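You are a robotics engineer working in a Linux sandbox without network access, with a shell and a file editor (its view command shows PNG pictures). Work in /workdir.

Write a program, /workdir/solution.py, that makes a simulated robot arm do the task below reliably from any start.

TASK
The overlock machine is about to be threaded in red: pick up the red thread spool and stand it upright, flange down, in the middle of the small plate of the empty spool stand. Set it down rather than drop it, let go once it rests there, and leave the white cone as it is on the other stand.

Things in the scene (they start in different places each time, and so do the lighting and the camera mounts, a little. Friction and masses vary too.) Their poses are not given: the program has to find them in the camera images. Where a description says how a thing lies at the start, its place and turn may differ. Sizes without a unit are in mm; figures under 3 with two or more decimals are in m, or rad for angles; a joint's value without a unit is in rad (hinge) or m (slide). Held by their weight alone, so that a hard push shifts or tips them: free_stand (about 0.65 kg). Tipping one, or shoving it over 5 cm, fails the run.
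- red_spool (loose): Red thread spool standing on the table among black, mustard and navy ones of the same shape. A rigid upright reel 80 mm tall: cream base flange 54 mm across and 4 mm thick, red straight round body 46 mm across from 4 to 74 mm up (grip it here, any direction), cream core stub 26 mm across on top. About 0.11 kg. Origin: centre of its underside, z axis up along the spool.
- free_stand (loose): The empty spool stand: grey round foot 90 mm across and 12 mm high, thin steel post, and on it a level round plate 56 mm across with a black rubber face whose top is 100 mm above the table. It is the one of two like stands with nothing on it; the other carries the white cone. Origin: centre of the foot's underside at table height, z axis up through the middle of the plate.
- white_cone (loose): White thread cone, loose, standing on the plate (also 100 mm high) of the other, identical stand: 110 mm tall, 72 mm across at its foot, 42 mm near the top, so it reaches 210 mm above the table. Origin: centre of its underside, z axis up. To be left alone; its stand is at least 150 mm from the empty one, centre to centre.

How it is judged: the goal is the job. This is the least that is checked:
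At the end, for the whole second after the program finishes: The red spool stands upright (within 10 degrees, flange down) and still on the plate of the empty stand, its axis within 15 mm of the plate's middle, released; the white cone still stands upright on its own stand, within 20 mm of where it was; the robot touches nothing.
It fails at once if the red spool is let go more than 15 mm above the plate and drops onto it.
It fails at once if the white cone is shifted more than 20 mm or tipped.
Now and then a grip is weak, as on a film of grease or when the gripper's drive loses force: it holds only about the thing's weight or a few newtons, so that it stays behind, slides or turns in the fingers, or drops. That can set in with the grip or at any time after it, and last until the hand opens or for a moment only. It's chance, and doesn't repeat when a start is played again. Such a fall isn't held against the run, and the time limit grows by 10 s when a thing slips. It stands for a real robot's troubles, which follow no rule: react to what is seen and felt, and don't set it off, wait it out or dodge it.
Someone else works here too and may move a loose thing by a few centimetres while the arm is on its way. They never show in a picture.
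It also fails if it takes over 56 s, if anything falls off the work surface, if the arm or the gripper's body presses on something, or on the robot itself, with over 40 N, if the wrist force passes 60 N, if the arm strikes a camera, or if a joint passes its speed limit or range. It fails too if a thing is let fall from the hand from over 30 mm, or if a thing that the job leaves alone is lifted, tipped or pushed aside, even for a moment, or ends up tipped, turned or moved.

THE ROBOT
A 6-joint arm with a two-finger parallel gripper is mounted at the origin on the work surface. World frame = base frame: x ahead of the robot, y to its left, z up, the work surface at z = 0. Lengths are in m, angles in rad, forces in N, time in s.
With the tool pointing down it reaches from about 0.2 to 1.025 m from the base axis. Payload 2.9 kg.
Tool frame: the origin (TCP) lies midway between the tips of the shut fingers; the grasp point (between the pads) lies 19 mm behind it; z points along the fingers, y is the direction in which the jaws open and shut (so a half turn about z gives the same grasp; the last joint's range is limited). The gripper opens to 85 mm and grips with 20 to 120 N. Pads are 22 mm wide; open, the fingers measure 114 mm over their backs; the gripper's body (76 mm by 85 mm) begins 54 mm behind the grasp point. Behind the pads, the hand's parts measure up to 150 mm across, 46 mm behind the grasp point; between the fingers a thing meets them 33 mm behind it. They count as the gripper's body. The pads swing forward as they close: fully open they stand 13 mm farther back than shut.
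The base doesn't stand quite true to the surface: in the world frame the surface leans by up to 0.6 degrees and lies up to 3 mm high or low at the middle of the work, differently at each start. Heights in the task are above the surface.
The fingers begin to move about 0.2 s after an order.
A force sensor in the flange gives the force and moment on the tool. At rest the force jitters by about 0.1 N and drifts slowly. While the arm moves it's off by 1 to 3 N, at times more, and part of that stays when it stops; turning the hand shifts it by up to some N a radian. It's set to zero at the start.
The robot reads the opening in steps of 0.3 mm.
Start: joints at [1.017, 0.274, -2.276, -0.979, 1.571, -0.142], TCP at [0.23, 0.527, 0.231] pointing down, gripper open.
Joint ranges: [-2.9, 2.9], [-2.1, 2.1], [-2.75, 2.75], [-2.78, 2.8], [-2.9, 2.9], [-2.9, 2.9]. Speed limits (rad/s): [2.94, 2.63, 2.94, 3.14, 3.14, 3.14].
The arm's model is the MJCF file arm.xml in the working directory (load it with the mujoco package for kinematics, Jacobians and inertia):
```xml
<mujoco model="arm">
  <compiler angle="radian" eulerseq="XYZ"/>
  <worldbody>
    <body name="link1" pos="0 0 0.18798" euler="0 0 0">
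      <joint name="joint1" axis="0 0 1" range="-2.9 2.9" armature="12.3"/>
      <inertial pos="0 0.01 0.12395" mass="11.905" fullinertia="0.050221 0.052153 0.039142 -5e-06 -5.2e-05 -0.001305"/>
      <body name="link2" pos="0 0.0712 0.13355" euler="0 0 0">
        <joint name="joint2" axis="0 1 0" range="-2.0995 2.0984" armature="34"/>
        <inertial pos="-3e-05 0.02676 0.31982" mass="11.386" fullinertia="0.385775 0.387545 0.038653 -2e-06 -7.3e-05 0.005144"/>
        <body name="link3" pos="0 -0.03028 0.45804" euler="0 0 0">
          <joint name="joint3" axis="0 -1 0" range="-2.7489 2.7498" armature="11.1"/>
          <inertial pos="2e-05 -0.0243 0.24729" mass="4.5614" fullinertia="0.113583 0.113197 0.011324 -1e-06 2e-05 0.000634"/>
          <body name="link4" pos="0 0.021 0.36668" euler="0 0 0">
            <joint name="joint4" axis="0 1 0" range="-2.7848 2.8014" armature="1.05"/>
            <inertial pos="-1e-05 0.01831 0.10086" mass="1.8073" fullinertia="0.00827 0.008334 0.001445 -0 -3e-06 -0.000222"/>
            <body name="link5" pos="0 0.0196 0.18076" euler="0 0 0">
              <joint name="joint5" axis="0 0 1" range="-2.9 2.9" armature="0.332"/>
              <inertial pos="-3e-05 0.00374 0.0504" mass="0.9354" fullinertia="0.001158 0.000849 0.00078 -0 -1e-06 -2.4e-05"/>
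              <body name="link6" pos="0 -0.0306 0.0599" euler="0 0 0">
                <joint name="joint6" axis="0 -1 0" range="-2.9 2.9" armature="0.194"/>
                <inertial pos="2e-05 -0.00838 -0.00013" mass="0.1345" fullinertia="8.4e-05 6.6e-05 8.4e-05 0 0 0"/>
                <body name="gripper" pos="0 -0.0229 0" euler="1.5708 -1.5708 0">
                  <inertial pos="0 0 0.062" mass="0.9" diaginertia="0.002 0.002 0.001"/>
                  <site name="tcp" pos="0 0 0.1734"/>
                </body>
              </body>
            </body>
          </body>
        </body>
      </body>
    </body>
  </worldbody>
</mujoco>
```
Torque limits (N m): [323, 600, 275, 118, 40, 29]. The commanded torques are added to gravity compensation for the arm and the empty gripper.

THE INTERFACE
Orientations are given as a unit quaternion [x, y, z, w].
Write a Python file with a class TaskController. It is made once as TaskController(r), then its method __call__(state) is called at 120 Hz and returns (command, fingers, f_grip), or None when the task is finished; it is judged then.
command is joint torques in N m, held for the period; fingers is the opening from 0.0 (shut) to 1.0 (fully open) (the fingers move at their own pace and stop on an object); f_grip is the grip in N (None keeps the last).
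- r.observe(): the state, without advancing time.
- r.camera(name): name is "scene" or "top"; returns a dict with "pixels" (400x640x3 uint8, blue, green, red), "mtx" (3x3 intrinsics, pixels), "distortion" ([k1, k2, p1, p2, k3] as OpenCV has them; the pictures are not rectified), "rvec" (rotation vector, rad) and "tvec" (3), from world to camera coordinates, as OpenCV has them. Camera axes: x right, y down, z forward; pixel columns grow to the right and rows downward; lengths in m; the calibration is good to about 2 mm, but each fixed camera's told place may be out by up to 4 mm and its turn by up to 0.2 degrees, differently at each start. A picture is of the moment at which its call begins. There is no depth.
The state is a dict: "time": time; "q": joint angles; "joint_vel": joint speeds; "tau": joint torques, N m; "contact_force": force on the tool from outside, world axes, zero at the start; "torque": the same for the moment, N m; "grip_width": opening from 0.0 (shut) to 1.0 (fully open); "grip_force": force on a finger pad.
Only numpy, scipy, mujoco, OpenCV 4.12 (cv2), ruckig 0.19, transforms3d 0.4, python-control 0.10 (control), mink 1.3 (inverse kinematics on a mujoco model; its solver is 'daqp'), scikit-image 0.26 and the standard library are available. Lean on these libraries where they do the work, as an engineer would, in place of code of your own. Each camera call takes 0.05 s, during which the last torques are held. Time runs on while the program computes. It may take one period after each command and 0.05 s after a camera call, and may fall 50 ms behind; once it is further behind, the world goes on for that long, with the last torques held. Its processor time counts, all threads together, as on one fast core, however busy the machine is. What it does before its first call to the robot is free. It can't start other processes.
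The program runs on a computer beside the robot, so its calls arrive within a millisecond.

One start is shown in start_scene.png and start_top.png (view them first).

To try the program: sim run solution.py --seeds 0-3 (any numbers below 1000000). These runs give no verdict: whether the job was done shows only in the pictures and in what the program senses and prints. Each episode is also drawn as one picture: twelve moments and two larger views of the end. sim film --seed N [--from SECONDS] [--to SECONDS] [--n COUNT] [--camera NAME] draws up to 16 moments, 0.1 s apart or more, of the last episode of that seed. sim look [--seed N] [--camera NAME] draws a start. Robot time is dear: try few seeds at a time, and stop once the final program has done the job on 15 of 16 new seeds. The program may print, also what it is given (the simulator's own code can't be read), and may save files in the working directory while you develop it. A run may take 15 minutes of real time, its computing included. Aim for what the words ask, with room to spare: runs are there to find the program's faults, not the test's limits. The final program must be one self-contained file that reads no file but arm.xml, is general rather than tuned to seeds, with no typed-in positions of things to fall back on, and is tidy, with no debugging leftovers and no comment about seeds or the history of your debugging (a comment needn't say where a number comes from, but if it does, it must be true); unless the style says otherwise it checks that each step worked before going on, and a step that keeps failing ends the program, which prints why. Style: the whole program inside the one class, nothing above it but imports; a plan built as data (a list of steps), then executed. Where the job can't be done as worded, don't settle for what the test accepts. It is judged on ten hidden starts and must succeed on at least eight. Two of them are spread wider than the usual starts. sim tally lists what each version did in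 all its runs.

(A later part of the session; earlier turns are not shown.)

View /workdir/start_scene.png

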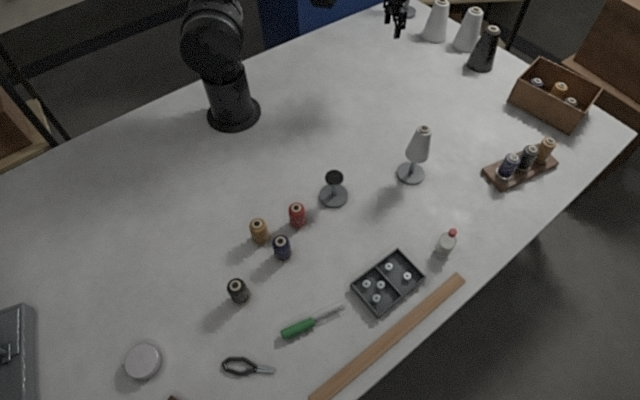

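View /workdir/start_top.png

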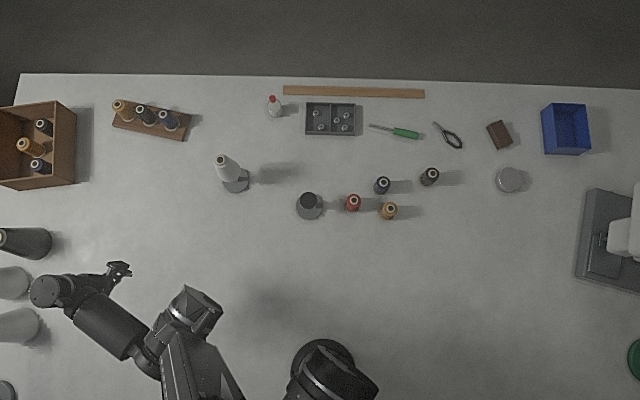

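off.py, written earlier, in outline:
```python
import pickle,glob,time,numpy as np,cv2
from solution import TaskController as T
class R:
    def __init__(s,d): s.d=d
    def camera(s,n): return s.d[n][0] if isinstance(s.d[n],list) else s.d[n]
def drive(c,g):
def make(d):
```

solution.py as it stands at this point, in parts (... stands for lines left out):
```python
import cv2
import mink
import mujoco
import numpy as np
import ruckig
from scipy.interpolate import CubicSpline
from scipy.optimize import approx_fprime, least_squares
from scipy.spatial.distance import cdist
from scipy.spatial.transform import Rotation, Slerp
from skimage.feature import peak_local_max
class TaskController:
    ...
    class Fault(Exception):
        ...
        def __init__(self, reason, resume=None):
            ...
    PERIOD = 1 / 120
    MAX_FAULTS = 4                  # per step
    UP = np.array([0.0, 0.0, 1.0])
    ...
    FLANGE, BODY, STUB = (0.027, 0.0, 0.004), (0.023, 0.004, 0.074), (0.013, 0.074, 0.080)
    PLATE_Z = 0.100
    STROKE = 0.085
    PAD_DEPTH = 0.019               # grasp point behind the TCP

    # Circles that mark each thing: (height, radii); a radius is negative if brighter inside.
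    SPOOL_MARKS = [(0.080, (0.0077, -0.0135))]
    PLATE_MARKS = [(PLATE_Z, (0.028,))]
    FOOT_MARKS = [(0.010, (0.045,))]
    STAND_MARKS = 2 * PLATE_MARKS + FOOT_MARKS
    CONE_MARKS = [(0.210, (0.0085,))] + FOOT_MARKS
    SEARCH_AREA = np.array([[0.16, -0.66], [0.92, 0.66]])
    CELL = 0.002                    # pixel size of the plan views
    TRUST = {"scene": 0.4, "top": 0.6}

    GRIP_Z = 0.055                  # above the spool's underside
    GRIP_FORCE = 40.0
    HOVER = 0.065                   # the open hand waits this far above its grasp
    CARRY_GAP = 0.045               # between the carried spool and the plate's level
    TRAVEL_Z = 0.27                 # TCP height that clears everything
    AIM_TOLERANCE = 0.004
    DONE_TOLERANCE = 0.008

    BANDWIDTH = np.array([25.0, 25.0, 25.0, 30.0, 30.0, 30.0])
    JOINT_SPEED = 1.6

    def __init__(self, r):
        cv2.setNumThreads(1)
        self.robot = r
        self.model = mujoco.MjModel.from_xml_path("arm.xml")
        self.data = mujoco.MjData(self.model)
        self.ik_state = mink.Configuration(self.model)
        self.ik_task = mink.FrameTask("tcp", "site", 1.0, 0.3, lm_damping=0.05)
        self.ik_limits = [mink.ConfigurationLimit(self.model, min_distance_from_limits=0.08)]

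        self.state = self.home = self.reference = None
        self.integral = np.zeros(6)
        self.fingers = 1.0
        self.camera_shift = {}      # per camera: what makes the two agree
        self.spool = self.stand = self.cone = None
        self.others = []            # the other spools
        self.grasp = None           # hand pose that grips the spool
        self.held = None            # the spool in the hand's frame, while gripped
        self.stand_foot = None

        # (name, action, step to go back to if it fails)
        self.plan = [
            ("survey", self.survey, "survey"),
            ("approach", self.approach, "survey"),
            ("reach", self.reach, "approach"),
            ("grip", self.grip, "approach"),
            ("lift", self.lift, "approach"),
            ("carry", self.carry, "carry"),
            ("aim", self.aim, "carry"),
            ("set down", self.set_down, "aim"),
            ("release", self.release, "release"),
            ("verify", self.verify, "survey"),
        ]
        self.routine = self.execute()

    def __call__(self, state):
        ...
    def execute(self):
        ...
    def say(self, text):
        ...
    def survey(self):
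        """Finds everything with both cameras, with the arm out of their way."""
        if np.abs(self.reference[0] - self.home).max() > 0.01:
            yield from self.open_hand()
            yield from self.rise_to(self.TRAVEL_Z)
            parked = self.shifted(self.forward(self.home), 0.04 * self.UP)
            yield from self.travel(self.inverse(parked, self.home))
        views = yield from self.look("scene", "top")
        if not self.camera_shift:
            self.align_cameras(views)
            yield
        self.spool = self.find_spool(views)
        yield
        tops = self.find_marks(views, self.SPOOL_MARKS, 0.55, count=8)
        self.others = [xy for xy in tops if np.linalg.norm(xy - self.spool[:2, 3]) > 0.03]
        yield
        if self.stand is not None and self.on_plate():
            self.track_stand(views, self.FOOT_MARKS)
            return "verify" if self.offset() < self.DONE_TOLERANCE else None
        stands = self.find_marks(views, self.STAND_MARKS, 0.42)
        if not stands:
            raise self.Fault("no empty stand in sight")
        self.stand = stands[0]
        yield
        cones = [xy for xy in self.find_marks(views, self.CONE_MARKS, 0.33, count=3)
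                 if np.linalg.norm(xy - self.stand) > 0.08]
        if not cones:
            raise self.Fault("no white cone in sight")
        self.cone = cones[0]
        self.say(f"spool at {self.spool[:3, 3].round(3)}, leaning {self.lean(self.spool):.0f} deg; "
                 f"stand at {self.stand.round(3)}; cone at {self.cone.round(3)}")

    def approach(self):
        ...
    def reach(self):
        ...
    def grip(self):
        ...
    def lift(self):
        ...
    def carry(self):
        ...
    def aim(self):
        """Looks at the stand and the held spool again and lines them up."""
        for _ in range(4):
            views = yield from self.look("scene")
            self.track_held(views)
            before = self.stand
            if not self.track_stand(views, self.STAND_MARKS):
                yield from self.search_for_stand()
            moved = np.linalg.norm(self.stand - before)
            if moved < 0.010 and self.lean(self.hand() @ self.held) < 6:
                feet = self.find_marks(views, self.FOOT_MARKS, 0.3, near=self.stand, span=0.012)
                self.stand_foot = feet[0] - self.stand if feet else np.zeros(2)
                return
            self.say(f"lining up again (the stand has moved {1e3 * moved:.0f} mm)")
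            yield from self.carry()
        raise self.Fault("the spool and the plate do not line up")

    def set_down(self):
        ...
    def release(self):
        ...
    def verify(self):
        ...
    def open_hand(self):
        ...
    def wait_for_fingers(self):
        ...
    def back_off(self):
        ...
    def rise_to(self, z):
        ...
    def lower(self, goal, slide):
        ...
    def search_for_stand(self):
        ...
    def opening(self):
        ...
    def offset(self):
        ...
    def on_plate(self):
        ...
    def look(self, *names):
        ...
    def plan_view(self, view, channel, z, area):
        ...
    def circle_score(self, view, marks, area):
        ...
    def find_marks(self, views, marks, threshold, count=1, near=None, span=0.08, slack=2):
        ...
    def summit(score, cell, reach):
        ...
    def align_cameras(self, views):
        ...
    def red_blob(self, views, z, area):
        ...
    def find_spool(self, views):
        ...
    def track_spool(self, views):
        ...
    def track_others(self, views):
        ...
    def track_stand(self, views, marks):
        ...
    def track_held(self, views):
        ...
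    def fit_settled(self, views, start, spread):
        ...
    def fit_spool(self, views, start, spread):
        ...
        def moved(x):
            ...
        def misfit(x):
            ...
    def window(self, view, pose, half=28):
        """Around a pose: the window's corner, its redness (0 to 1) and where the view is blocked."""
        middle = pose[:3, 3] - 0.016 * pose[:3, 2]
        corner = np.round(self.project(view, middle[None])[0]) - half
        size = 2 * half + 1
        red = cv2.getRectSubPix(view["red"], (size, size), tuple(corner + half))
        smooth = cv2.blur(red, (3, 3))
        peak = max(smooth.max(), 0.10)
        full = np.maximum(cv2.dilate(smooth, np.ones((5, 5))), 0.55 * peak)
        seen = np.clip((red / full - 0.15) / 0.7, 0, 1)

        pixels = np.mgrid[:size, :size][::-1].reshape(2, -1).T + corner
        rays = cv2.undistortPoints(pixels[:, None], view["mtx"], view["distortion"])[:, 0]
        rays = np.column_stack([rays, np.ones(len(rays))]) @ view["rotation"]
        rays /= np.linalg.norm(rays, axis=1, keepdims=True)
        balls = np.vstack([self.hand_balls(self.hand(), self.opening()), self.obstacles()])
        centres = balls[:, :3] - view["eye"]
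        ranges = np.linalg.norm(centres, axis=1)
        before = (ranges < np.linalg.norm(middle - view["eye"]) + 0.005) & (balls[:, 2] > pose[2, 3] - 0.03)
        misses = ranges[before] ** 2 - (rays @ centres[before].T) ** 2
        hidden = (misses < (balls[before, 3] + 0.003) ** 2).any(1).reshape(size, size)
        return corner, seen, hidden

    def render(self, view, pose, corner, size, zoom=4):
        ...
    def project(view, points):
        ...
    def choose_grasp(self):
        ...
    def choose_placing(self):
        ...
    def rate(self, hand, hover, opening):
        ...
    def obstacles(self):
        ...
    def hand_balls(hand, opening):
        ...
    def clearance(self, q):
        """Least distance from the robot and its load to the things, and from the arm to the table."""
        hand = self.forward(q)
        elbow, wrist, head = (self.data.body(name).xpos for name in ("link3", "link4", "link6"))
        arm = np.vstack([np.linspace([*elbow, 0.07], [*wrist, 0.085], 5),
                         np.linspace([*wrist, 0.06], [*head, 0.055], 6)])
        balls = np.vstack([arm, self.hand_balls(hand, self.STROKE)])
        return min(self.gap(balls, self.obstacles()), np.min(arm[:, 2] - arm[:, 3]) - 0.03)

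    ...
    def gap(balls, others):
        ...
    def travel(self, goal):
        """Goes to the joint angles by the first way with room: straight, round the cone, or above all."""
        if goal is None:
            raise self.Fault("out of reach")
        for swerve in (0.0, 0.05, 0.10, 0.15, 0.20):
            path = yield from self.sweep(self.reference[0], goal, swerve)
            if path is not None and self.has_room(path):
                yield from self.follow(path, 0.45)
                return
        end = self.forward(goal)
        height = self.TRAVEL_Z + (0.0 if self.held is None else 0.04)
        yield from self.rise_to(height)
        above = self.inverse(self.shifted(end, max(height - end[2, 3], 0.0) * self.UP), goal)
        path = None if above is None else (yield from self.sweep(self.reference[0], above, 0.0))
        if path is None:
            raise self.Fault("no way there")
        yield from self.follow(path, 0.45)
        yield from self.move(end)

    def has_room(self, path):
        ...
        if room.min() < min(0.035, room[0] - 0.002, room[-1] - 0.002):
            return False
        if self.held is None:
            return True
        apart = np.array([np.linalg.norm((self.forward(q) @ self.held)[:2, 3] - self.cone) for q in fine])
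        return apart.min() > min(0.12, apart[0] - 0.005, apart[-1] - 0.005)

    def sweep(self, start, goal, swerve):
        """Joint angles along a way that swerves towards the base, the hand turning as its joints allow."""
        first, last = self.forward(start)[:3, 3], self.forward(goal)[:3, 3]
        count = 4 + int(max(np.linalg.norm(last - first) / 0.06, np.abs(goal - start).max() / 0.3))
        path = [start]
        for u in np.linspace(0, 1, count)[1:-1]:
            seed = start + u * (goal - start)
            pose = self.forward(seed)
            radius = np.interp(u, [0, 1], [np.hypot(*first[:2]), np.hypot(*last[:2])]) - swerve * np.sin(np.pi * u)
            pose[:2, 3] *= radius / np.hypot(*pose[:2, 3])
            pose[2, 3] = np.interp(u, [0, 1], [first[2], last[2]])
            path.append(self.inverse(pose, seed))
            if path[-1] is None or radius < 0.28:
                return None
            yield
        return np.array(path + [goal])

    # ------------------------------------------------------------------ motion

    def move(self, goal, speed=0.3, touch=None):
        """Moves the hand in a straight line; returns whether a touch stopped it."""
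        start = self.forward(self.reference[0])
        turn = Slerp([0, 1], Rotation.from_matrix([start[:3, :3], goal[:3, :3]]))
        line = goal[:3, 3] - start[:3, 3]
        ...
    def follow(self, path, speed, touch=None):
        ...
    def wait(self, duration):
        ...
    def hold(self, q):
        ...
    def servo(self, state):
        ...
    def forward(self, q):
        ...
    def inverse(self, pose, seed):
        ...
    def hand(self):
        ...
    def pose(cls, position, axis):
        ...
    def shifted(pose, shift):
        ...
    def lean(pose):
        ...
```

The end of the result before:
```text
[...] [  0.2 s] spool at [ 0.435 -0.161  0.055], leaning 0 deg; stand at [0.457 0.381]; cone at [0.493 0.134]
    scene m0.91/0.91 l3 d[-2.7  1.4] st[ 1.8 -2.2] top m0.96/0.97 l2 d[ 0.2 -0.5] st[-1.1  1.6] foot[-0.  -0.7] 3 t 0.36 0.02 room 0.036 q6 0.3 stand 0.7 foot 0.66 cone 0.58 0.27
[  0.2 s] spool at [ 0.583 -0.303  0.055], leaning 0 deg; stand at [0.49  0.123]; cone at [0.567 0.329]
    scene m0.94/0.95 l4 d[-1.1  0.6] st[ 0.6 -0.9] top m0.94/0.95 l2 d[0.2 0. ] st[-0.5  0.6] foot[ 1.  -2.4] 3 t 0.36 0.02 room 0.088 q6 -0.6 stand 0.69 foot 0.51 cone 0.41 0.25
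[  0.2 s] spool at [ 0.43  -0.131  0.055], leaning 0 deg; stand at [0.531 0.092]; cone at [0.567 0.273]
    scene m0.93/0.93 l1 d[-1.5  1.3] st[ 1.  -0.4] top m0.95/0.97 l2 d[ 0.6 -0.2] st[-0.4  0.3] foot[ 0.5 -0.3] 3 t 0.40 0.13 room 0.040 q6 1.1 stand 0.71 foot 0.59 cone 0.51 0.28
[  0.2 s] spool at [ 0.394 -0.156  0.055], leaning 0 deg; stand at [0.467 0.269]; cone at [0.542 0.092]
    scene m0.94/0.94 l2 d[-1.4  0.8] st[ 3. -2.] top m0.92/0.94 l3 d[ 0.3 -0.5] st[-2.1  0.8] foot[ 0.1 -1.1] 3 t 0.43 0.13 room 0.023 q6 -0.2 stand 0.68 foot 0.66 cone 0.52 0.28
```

```bash
cd /workdir; cat > off2.py <<'E'
from off import *
ims=[];tips=[]
T.say=lambda s,t:None
for f in sorted(glob.glob('data/*.pkl')):
    d=pickle.load(open(f,'rb')); c=make(d); drive(c,c.survey()); v=drive(c,c.look('scene','top'))
    col=[]
    for w in v:
        ring=c.find_marks([w],c.SPOOL_MARKS,.3,near=c.spool[:2,3],span=.02)[0]
        p=c.pose(np.r_[ring,.055],c.UP); co,seen,h=c.window(w,p); m=c.render(w,p,co,len(seen))
        col.append(np.dstack([m,seen*.5+m*.5,seen])[10:47,12:45]*255)
        col.append(np.dstack([cv2.resize(c.plan_view(w,'blue',.21,np.array([c.cone-.032,c.cone+.032])),(33,33))*1.4]*3))
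    ims.append(np.vstack(col))
    F=[(0.008,(0.045,))]
    print([ (best(c,v,m,near=c.cone,span=.02,slack=4),best(c,v,m,count=3,slack=4)) for m in ([(0.21,(0.0085,))]+F,[(0.21,(0.0075,))]+F,[(0.21,(0.0075,))],F)], [best(c,v,c.SPOOL_MARKS,count=k) for k in (4,5,6)])
im=np.vstack([np.hstack(ims[:8]),np.hstack(ims[8:])])
cv2.imwrite('pics/z.png',cv2.resize(np.clip(im,0,255).astype(np.uint8),None,fx=5,fy=5,interpolation=0))
E
OMP_NUM_THREADS=1 python off2.py
```

View /workdir/pics/z.png

```text
[(0.6, 0.3), (0.59, 0.31), (0.89, 0.55), (0.62, 0.39)] [0.71, 0.34, 0.27]
[(0.46, 0.27), (0.45, 0.29), (0.73, 0.61), (0.34, 0.38)] [0.69, 0.24, 0.24]
[(0.73, 0.27), (0.72, 0.27), (0.91, 0.55), (0.57, 0.45)] [0.71, 0.32, 0.3]
[(0.63, 0.3), (0.66, 0.3), (0.88, 0.52), (0.52, 0.41)] [0.64, 0.28, 0.28]
[(0.58, 0.3), (0.58, 0.29), (0.9, 0.58), (0.51, 0.41)] [0.59, 0.3, 0.26]
[(0.56, 0.29), (0.55, 0.3), (0.87, 0.45), (0.52, 0.47)] [0.67, 0.32, 0.27]
[(0.61, 0.34), (0.63, 0.33), (0.8, 0.55), (0.52, 0.39)] [0.64, 0.25, 0.23]
[(0.62, 0.3), (0.64, 0.32), (0.8, 0.57), (0.53, 0.41)] [0.61, 0.26, 0.25]
[(0.48, 0.28), (0.52, 0.31), (0.81, 0.59), (0.47, 0.35)] [0.52, 0.27, 0.24]
[(0.53, 0.29), (0.5, 0.3), (0.91, 0.62), (0.49, 0.45)] [0.78, 0.26, 0.25]
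[(0.53, 0.27), (0.57, 0.27), (0.91, 0.59), (0.47, 0.41)] [0.65, 0.3, 0.29]
[(0.65, 0.29), (0.67, 0.3), (0.89, 0.58), (0.55, 0.41)] [0.61, 0.3, 0.28]
[(0.65, 0.28), (0.64, 0.28), (0.87, 0.55), (0.54, 0.49)] [0.62, 0.32, 0.27]
[(0.45, 0.27), (0.48, 0.28), (0.82, 0.53), (0.47, 0.39)] [0.69, 0.25, 0.23]
[(0.52, 0.3), (0.49, 0.3), (0.86, 0.55), (0.55, 0.45)] [0.66, 0.28, 0.26]
[(0.57, 0.3), (0.59, 0.3), (0.88, 0.66), (0.55, 0.45)] [0.6, 0.24, 0.23]
```

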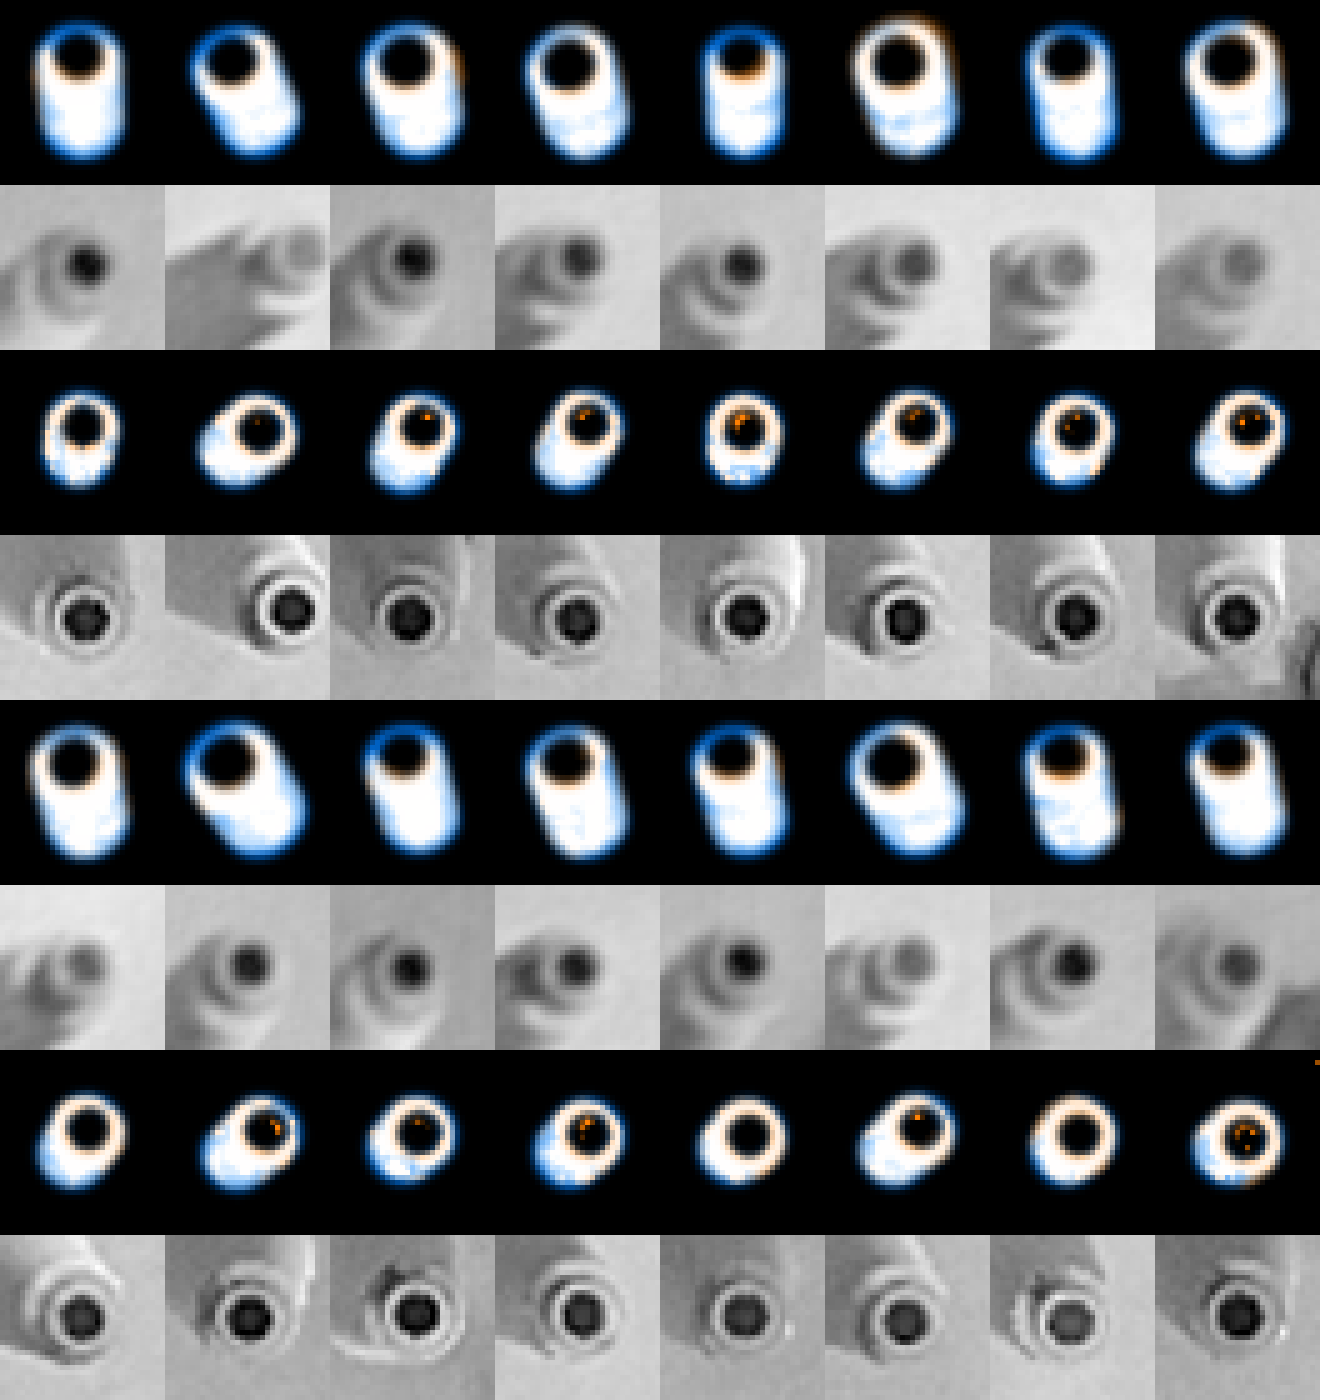

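```bash
cd /workdir; sed -i 's|(red / full - 0.15) / 0.7|(red / full - 0.1) / 0.65|; s|0.55 \* peak|0.4 * peak|' solution.py; cat > off2.py <<'E'
from off import *
T.say=lambda s,t:None
A=[];B=[]
for f in sorted(glob.glob('data/*.pkl')):
    d=pickle.load(open(f,'rb')); c=make(d); drive(c,c.survey()); v=drive(c,c.look('scene','top'))
    g=lambda w,m:c.find_marks([w],m,.1,near=c.cone,span=.02)[0]
    A.append([1e3*(g(v[0],[(z,(.008,))])-g(v[1],[(z,(.008,))])) for z in(.205,.21,.215,.22)]+[1e3*(g(v[0],[(.008,(.045,))])-g(v[0],[(z,(.008,))])) for z in(.21,.215)])
    b=[]
    for w in v:
        p,m=c.fit_spool([w],c.spool,[10,10,0,0,0]); ring=c.find_marks([w],c.SPOOL_MARKS,.3,near=c.spool[:2,3],span=.02)[0]; b+=[m,*(1e3*(p[:2,3]-ring))]
    B.append(b)
print(np.median(A,0),np.std(A,0)); print(np.mean(B,0),np.std(B,0),np.min(B,0))
E
OMP_NUM_THREADS=1 python off2.py
```

```text
Traceback (most recent call last):
  File "/workdir/off2.py", line 7, in <module>
    A.append([1e3*(g(v[0],[(z,(.008,))])-g(v[1],[(z,(.008,))])) for z in(.205,.21,.215,.22)]+[1e3*(g(v[0],[(.008,(.045,))])-g(v[0],[(z,(.008,))])) for z in(.21,.215)])
                   ~^^^^^^^^^^^^^^^^^^^^
  File "/workdir/off2.py", line 6, in <lambda>
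    g=lambda w,m:c.find_marks([w],m,.1,near=c.cone,span=.02)[0]
                 ~~~~~~~~~~~~~~~~~~~~~~~~~~~~~~~~~~~~~~~~~~~^^^
IndexError: list index out of range
```

```bash
cd /workdir; sed -i 's/near=c.cone,span=.02/near=c.cone,span=.035/' off2.py; OMP_NUM_THREADS=1 python off2.py
```

```text
[[-6.537  3.705]
 [-2.138  0.728]
 [ 2.355 -2.135]
 [ 6.842 -4.825]
 [ 4.399 -4.877]
 [ 0.933 -0.907]] [[1.986 2.387]
 [1.976 2.278]
 [2.    2.214]
 [2.029 2.185]
 [2.341 2.456]
 [2.338 2.515]]
[ 0.954 -1.347  0.786  0.939  0.499 -0.334] [0.019 0.614 0.432 0.02  0.248 0.224] [ 0.911 -2.97   0.066  0.898  0.164 -0.62 ]
```

```bash
cd /workdir; python - <<'E'
s=open('solution.py').read()
s=s.replace("CONE_MARKS = [(0.210, (0.0085,))] + FOOT_MARKS","CONE_MARKS = 2 * [(0.212, (0.008,))] + FOOT_MARKS")
s=s.replace("FOOT_MARKS = [(0.010,","FOOT_MARKS = [(0.008,")
s=s.replace("self.CONE_MARKS, 0.33, count=3)","self.CONE_MARKS, 0.42, count=3, slack=3)")
s=s.replace("self.SPOOL_MARKS, 0.55, count=8","self.SPOOL_MARKS, 0.42, count=8")
s=s.replace("self.STAND_MARKS, 0.42)\n","self.STAND_MARKS, 0.42, slack=3)\n")
s=s.replace("""                feet = self.find_marks(views, self.FOOT_MARKS, 0.3, near=self.stand, span=0.012)
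                self.stand_foot = feet[0] - self.stand if feet else np.zeros(2)
""","").replace("        self.stand_foot = None\n","")
open('solution.py','w').write(s)
E
cat > devtail.py <<'E'

import pickle,time as _t
Base=TaskController
class TaskController(Base):
    def __init__(s,r):
        s.L=[];s.P=[];s.name='';s.id=str(_t.time_ns())[-13:-4]; super().__init__(r)
        def wrap(n,a):
            def g():
                s.name=n; return (yield from a())
            return g
        s.plan=[(n,wrap(n,a),f) for n,a,f in s.plan]; print('id',s.id)
        cam=r.camera
        class W:
            observe=staticmethod(r.observe)
            def camera(_,n):
                c=cam(n); s.P.append((s.name,n,c,s.state,s.spool,s.held,s.stand,dict(s.camera_shift))); return c
        s.robot=W()
    def save(s): pickle.dump((s.L,s.P),open(f'log/{s.id}.pkl','wb'))
    def __call__(s,st):
        s.L.append((s.name,st,s.fingers))
        o=super().__call__(st)
        if o is None: s.save()
        return o
E
cat > mk.sh <<'E'
cat solution.py devtail.py > dev.py
E
sh mk.sh; OMP_NUM_THREADS=1 python off.py | grep -o 'cone.*' | paste - -; sim run dev.py --seeds 0-3
```

```text
cone at [0.505 0.165]	cone 0.7 0.35
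cone at [0.576 0.367]	cone 0.42 0.34
cone at [0.503 0.102]	cone 0.78 0.3
cone at [0.575 0.343]	cone 0.73 0.31
cone at [0.485 0.098]	cone 0.7 0.3
cone at [0.613 0.353]	cone 0.69 0.32
cone at [0.612 0.298]	cone 0.7 0.34
cone at [0.526 0.145]	cone 0.71 0.31
cone at [0.561 0.356]	cone 0.62 0.32
cone at [0.54  0.076]	cone 0.67 0.33
cone at [0.44  0.169]	cone 0.66 0.33
cone at [0.529 0.332]	cone 0.74 0.34
cone at [0.493 0.134]	cone 0.73 0.34
cone at [0.568 0.328]	cone 0.62 0.31
cone at [0.567 0.273]	cone 0.64 0.34
cone at [0.542 0.091]	cone 0.7 0.28
seed 0: ran (16.44 s, 0.33 s of it while the program computed)
  peaks (forces smoothed over 0.04 s; joint_speed as a share of its limit): {'wrist_N': 8.37, 'joint_speed': 0.37}
  printed:
    id 522840245
    [  0.5 s] spool at [ 0.478 -0.28   0.055], leaning 0 deg; stand at [0.46 0.07]; cone at [0.576 0.367]
    [ 12.8 s] resting 3.4 mm off the middle, +6.1 mm from the expected height
    [ 15.1 s] done: the spool stands 2.0 mm from the plate's middle
seed 1: ran (18.62 s, 0.31 s of it while the program computed)
  peaks (forces smoothed over 0.04 s; joint_speed as a share of its limit): {'wrist_N': 7.92, 'joint_speed': 0.42}
  printed:
    id 522853708
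    [  0.5 s] spool at [ 0.556 -0.061  0.055], leaning 0 deg; stand at [0.638 0.329]; cone at [0.505 0.165]
    [ 14.9 s] resting 0.5 mm off the middle, +0.2 mm from the expected height
    [ 17.3 s] done: the spool stands 0.4 mm from the plate's middle
seed 2: ran (17.3 s, 0.34 s of it while the program computed)
  peaks (forces smoothed over 0.04 s; joint_speed as a share of its limit): {'wrist_N': 7.05, 'joint_speed': 0.31}; upsets: ['red_spool was moved 19 mm at 3.1 s']
  printed:
    id 522840857
    [  0.5 s] spool at [ 0.619 -0.233  0.055], leaning 0 deg; stand at [0.485 0.029]; cone at [0.574 0.343]
    [  3.9 s] things have moved (the spool by 19 mm)
    [ 13.7 s] resting 3.9 mm off the middle, +3.6 mm from the expected height
    [ 16.0 s] done: the spool stands 1.1 mm from the plate's middle
seed 3: ran (21.47 s, 0.35 s of it while the program computed)
  peaks (forces smoothed over 0.04 s; joint_speed as a share of its limit): {'wrist_N': 10.22, 'joint_speed': 0.42}; upsets: ['red_spool was moved 25 mm at 3.4 s']
  printed:
    id 522840261
    [  0.5 s] spool at [ 0.501 -0.028  0.055], leaning 0 deg; stand at [0.529 0.383]; cone at [0.485 0.098]
    [  5.2 s] things have moved (the spool by 27 mm)
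    [ 17.9 s] resting 1.0 mm off the middle, -0.5 mm from the expected height
    [ 20.2 s] done: the spool stands 0.4 mm from the plate's middle
seed 0 drawn, picture: /workdir/pics/film_22_0.png
seed 1 drawn, picture: /workdir/pics/film_22_1.png
seed 2 drawn, picture: /workdir/pics/film_22_2.png
seed 3 drawn, picture: /workdir/pics/film_22_3.png
4 run
```

View /workdir/pics/film_22_3.png

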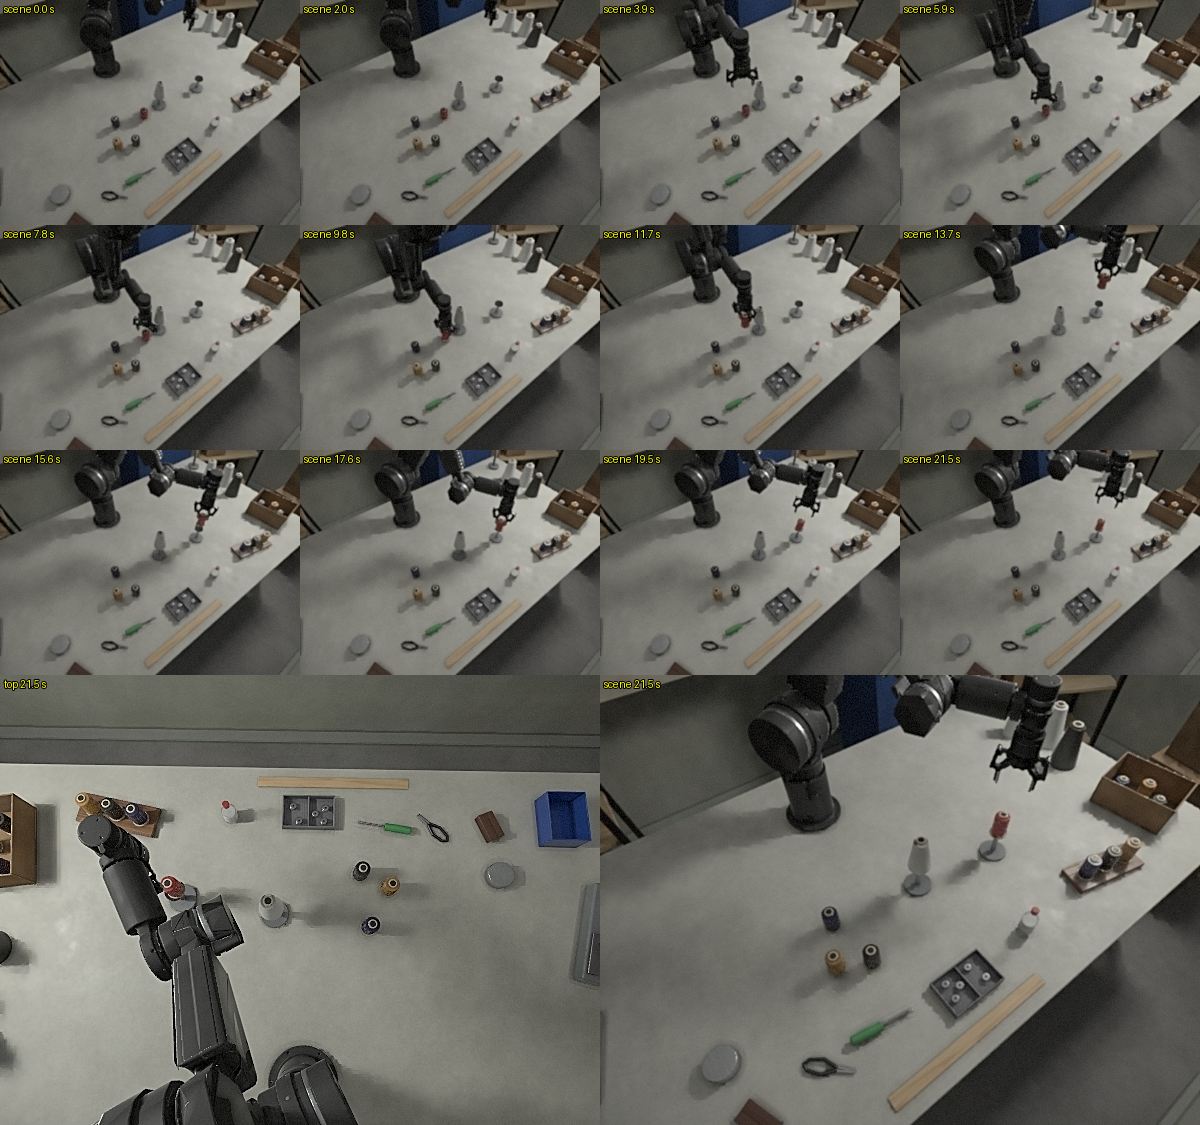

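```bash
cd /workdir; python - <<'E'
s=open('solution.py').read()
s=s.replace("for swerve in (0.0, 0.05, 0.10, 0.15, 0.20):","for swerve in (0.0, -0.05, -0.10, -0.15, 0.05, 0.10, 0.15):")
a=s.index("    def sweep(");b=s.index("    # ------------------------------------------------------------------ motion")
s=s[:a]+'''    def sweep(self, start, goal, swerve):
        """Joint angles along an arc about the base that bulges outwards by swerve, or None."""
        first, last = self.forward(start)[:3, 3], self.forward(goal)[:3, 3]
        count = 5 + int(max(np.linalg.norm(last - first) / 0.05, np.abs(goal - start).max() / 0.3))
        path = [start]
        for phase in np.linspace(0, np.pi, count)[1:-1]:
            u = (1 - np.cos(phase)) / 2 if swerve else phase / np.pi
            seed = start + u * (goal - start)
            pose = self.forward(seed)
            radius = (1 - u) * np.hypot(*first[:2]) + u * np.hypot(*last[:2]) + swerve * np.sin(phase)
            pose[:2, 3] *= radius / np.hypot(*pose[:2, 3])
            pose[2, 3] = (1 - u) * first[2] + u * last[2]
            path.append(self.inverse(pose, seed))
            if path[-1] is None:
                return None
            yield
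        return np.array(path + [goal])

'''+s[b:]
s=s.replace("min_distance_from_limits=0.08","min_distance_from_limits=0.05")
s=s.replace('''        """Least distance from the robot and its load to the things, and from the arm to the table."""''','''        """Least room between the robot and the things, the table or its own base."""''')
s=s.replace("np.min(arm[:, 2] - arm[:, 3]) - 0.03)","np.min(arm[:, 2] - arm[:, 3]) - 0.03,\n                   np.hypot(*wrist[:2]) - 0.16)")
s=s.replace("AIM_TOLERANCE = 0.004","AIM_TOLERANCE = 0.005")
open('solution.py','w').write(s)
E
cat > off3.py <<'E'
from off import *
T.say=lambda s,t:None
for f in sorted(glob.glob('data/*.pkl')):
    d=pickle.load(open(f,'rb')); c=make(d); drive(c,c.survey()); v=drive(c,c.look('scene','top'))
    b=max((c.red_blob(v,z,np.array([[.7,.1],[.92,.35]])) for z in np.arange(.06,.2,.005)),key=lambda b:b[1])[0]
    g,q=drive(c,c.choose_grasp()); c.held=np.linalg.inv(g)@c.spool
    q=c.inverse(c.shifted(g,[0,0,.145]),q); c.hold(q); q2=drive(c,c.choose_placing()); o=[]
    for sw in (0,-.05,-.1,-.15,.05,.1,.15):
        p=drive(c,c.sweep(q,q2,sw)); o.append('-' if p is None else 'Y' if c.has_room(p) else 'n')
    print('bottle',b,'slant %.0f'%(180-c.lean(g)),o,q,q2)
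E
OMP_NUM_THREADS=1 python off3.py
```

```text
bottle [0.83  0.216 0.1  ] slant 0 ['Y', 'n', 'n', 'n', 'Y', 'Y', 'Y'] [-0.256  0.383 -2.363 -1.176  1.571  0.268] [ 0.362  0.589 -1.914 -0.933  1.571  1.409]
bottle [0.812 0.238 0.105] slant 0 ['Y', 'Y', '-', '-', 'Y', 'Y', 'Y'] [-0.677  0.377 -2.377 -1.183  1.571 -0.677] [-0.025  0.274 -2.61  -1.313  1.571  0.499]
bottle [0.82  0.214 0.105] slant 0 ['Y', 'n', 'n', 'n', 'Y', 'Y', 'Y'] [-0.476  0.484 -2.141 -1.055  1.571  0.309] [ 0.538  0.478 -2.155 -1.062  1.571  1.323]
bottle [0.768 0.312 0.105] slant 0 ['Y', 'Y', 'Y', '-', 'Y', 'Y', 'Y'] [-0.483  0.513 -2.08  -1.022  1.571 -0.222] [-0.108  0.297 -2.556 -1.283  1.571  0.416]
bottle [0.8   0.248 0.105] slant 0 ['n', 'n', 'n', '-', 'n', 'Y', 'Y'] [-0.219  0.316 -2.514 -1.259  1.571  0.304] [ 0.501  0.501 -2.105 -1.035  1.571  1.286]
bottle [0.86  0.296 0.1  ] slant 0 ['Y', 'Y', 'Y', '-', 'Y', 'Y', 'Y'] [-0.443  0.533 -2.035 -0.997  1.571 -0.181] [-0.01   0.325 -2.493 -1.247  1.571  0.513]
bottle [0.792 0.19  0.1  ] slant 0 ['Y', 'Y', '-', '-', 'Y', 'Y', 'Y'] [-0.363  0.349 -2.44  -1.218  1.571  0.161] [ 0.118  0.284 -2.587 -1.3    1.571  0.642]
bottle [0.82  0.242 0.1  ] slant 0 ['n', 'n', 'n', 'n', 'Y', 'Y', 'Y'] [-0.448  0.475 -2.162 -1.066  1.571  0.076] [ 0.267  0.517 -2.071 -1.017  1.571  1.314]
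bottle [0.788 0.254 0.1  ] slant 0 ['Y', 'Y', 'Y', 'Y', 'Y', 'Y', 'Y'] [-0.429  0.429 -2.263 -1.121  1.571 -0.429] [ 0.192  0.438 -2.243 -1.11   1.571  0.977]
bottle [0.788 0.276 0.1  ] slant 0 ['Y', 'n', 'n', 'n', 'Y', 'Y', 'Y'] [-0.688  0.478 -2.156 -1.063  1.571 -0.688] [ 0.333  0.59  -1.912 -0.931  1.571 -1.761]
bottle [0.874 0.296 0.1  ] slant 25 ['Y', 'Y', 'n', 'n', 'Y', 'Y', 'Y'] [-0.747  0.138 -2.573 -0.927  1.954  1.044] [ 0.46   0.571 -1.733 -0.434  1.248 -0.8  ]
bottle [0.848 0.2   0.1  ] slant 0 ['Y', 'Y', '-', '-', 'Y', 'Y', 'Y'] [-0.56   0.329 -2.485 -1.243  1.571 -0.56 ] [ 0.256  0.314 -2.518 -1.261  1.571 -2.1  ]
bottle [0.844 0.272 0.1  ] slant 0 ['n', 'n', '-', '-', 'n', 'Y', 'Y'] [-0.53   0.273 -2.613 -1.315  1.571  0.255] [ 0.558  0.427 -2.268 -1.124  1.571  1.344]
bottle [0.798 0.192 0.1  ] slant 0 ['Y', 'Y', 'Y', '-', 'Y', 'Y', 'Y'] [-0.603  0.507 -2.093 -1.029  1.571 -0.603] [ 0.085  0.319 -2.506 -1.255  1.571  0.87 ]
bottle [0.786 0.236 0.105] slant 0 ['Y', '-', '-', '-', 'Y', 'Y', 'Y'] [-0.478  0.257 -2.65  -1.336  1.571 -0.478] [ 0.019  0.359 -2.417 -1.205  1.571  0.805]
bottle [0.866 0.3   0.1  ] slant 25 ['n', 'n', 'Y', 'n', 'n', 'n', 'n'] [-0.518  0.125 -2.342 -0.472  1.464 -0.233] [ 0.515  0.337 -2.238 -0.778  1.194 -1.013]
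```

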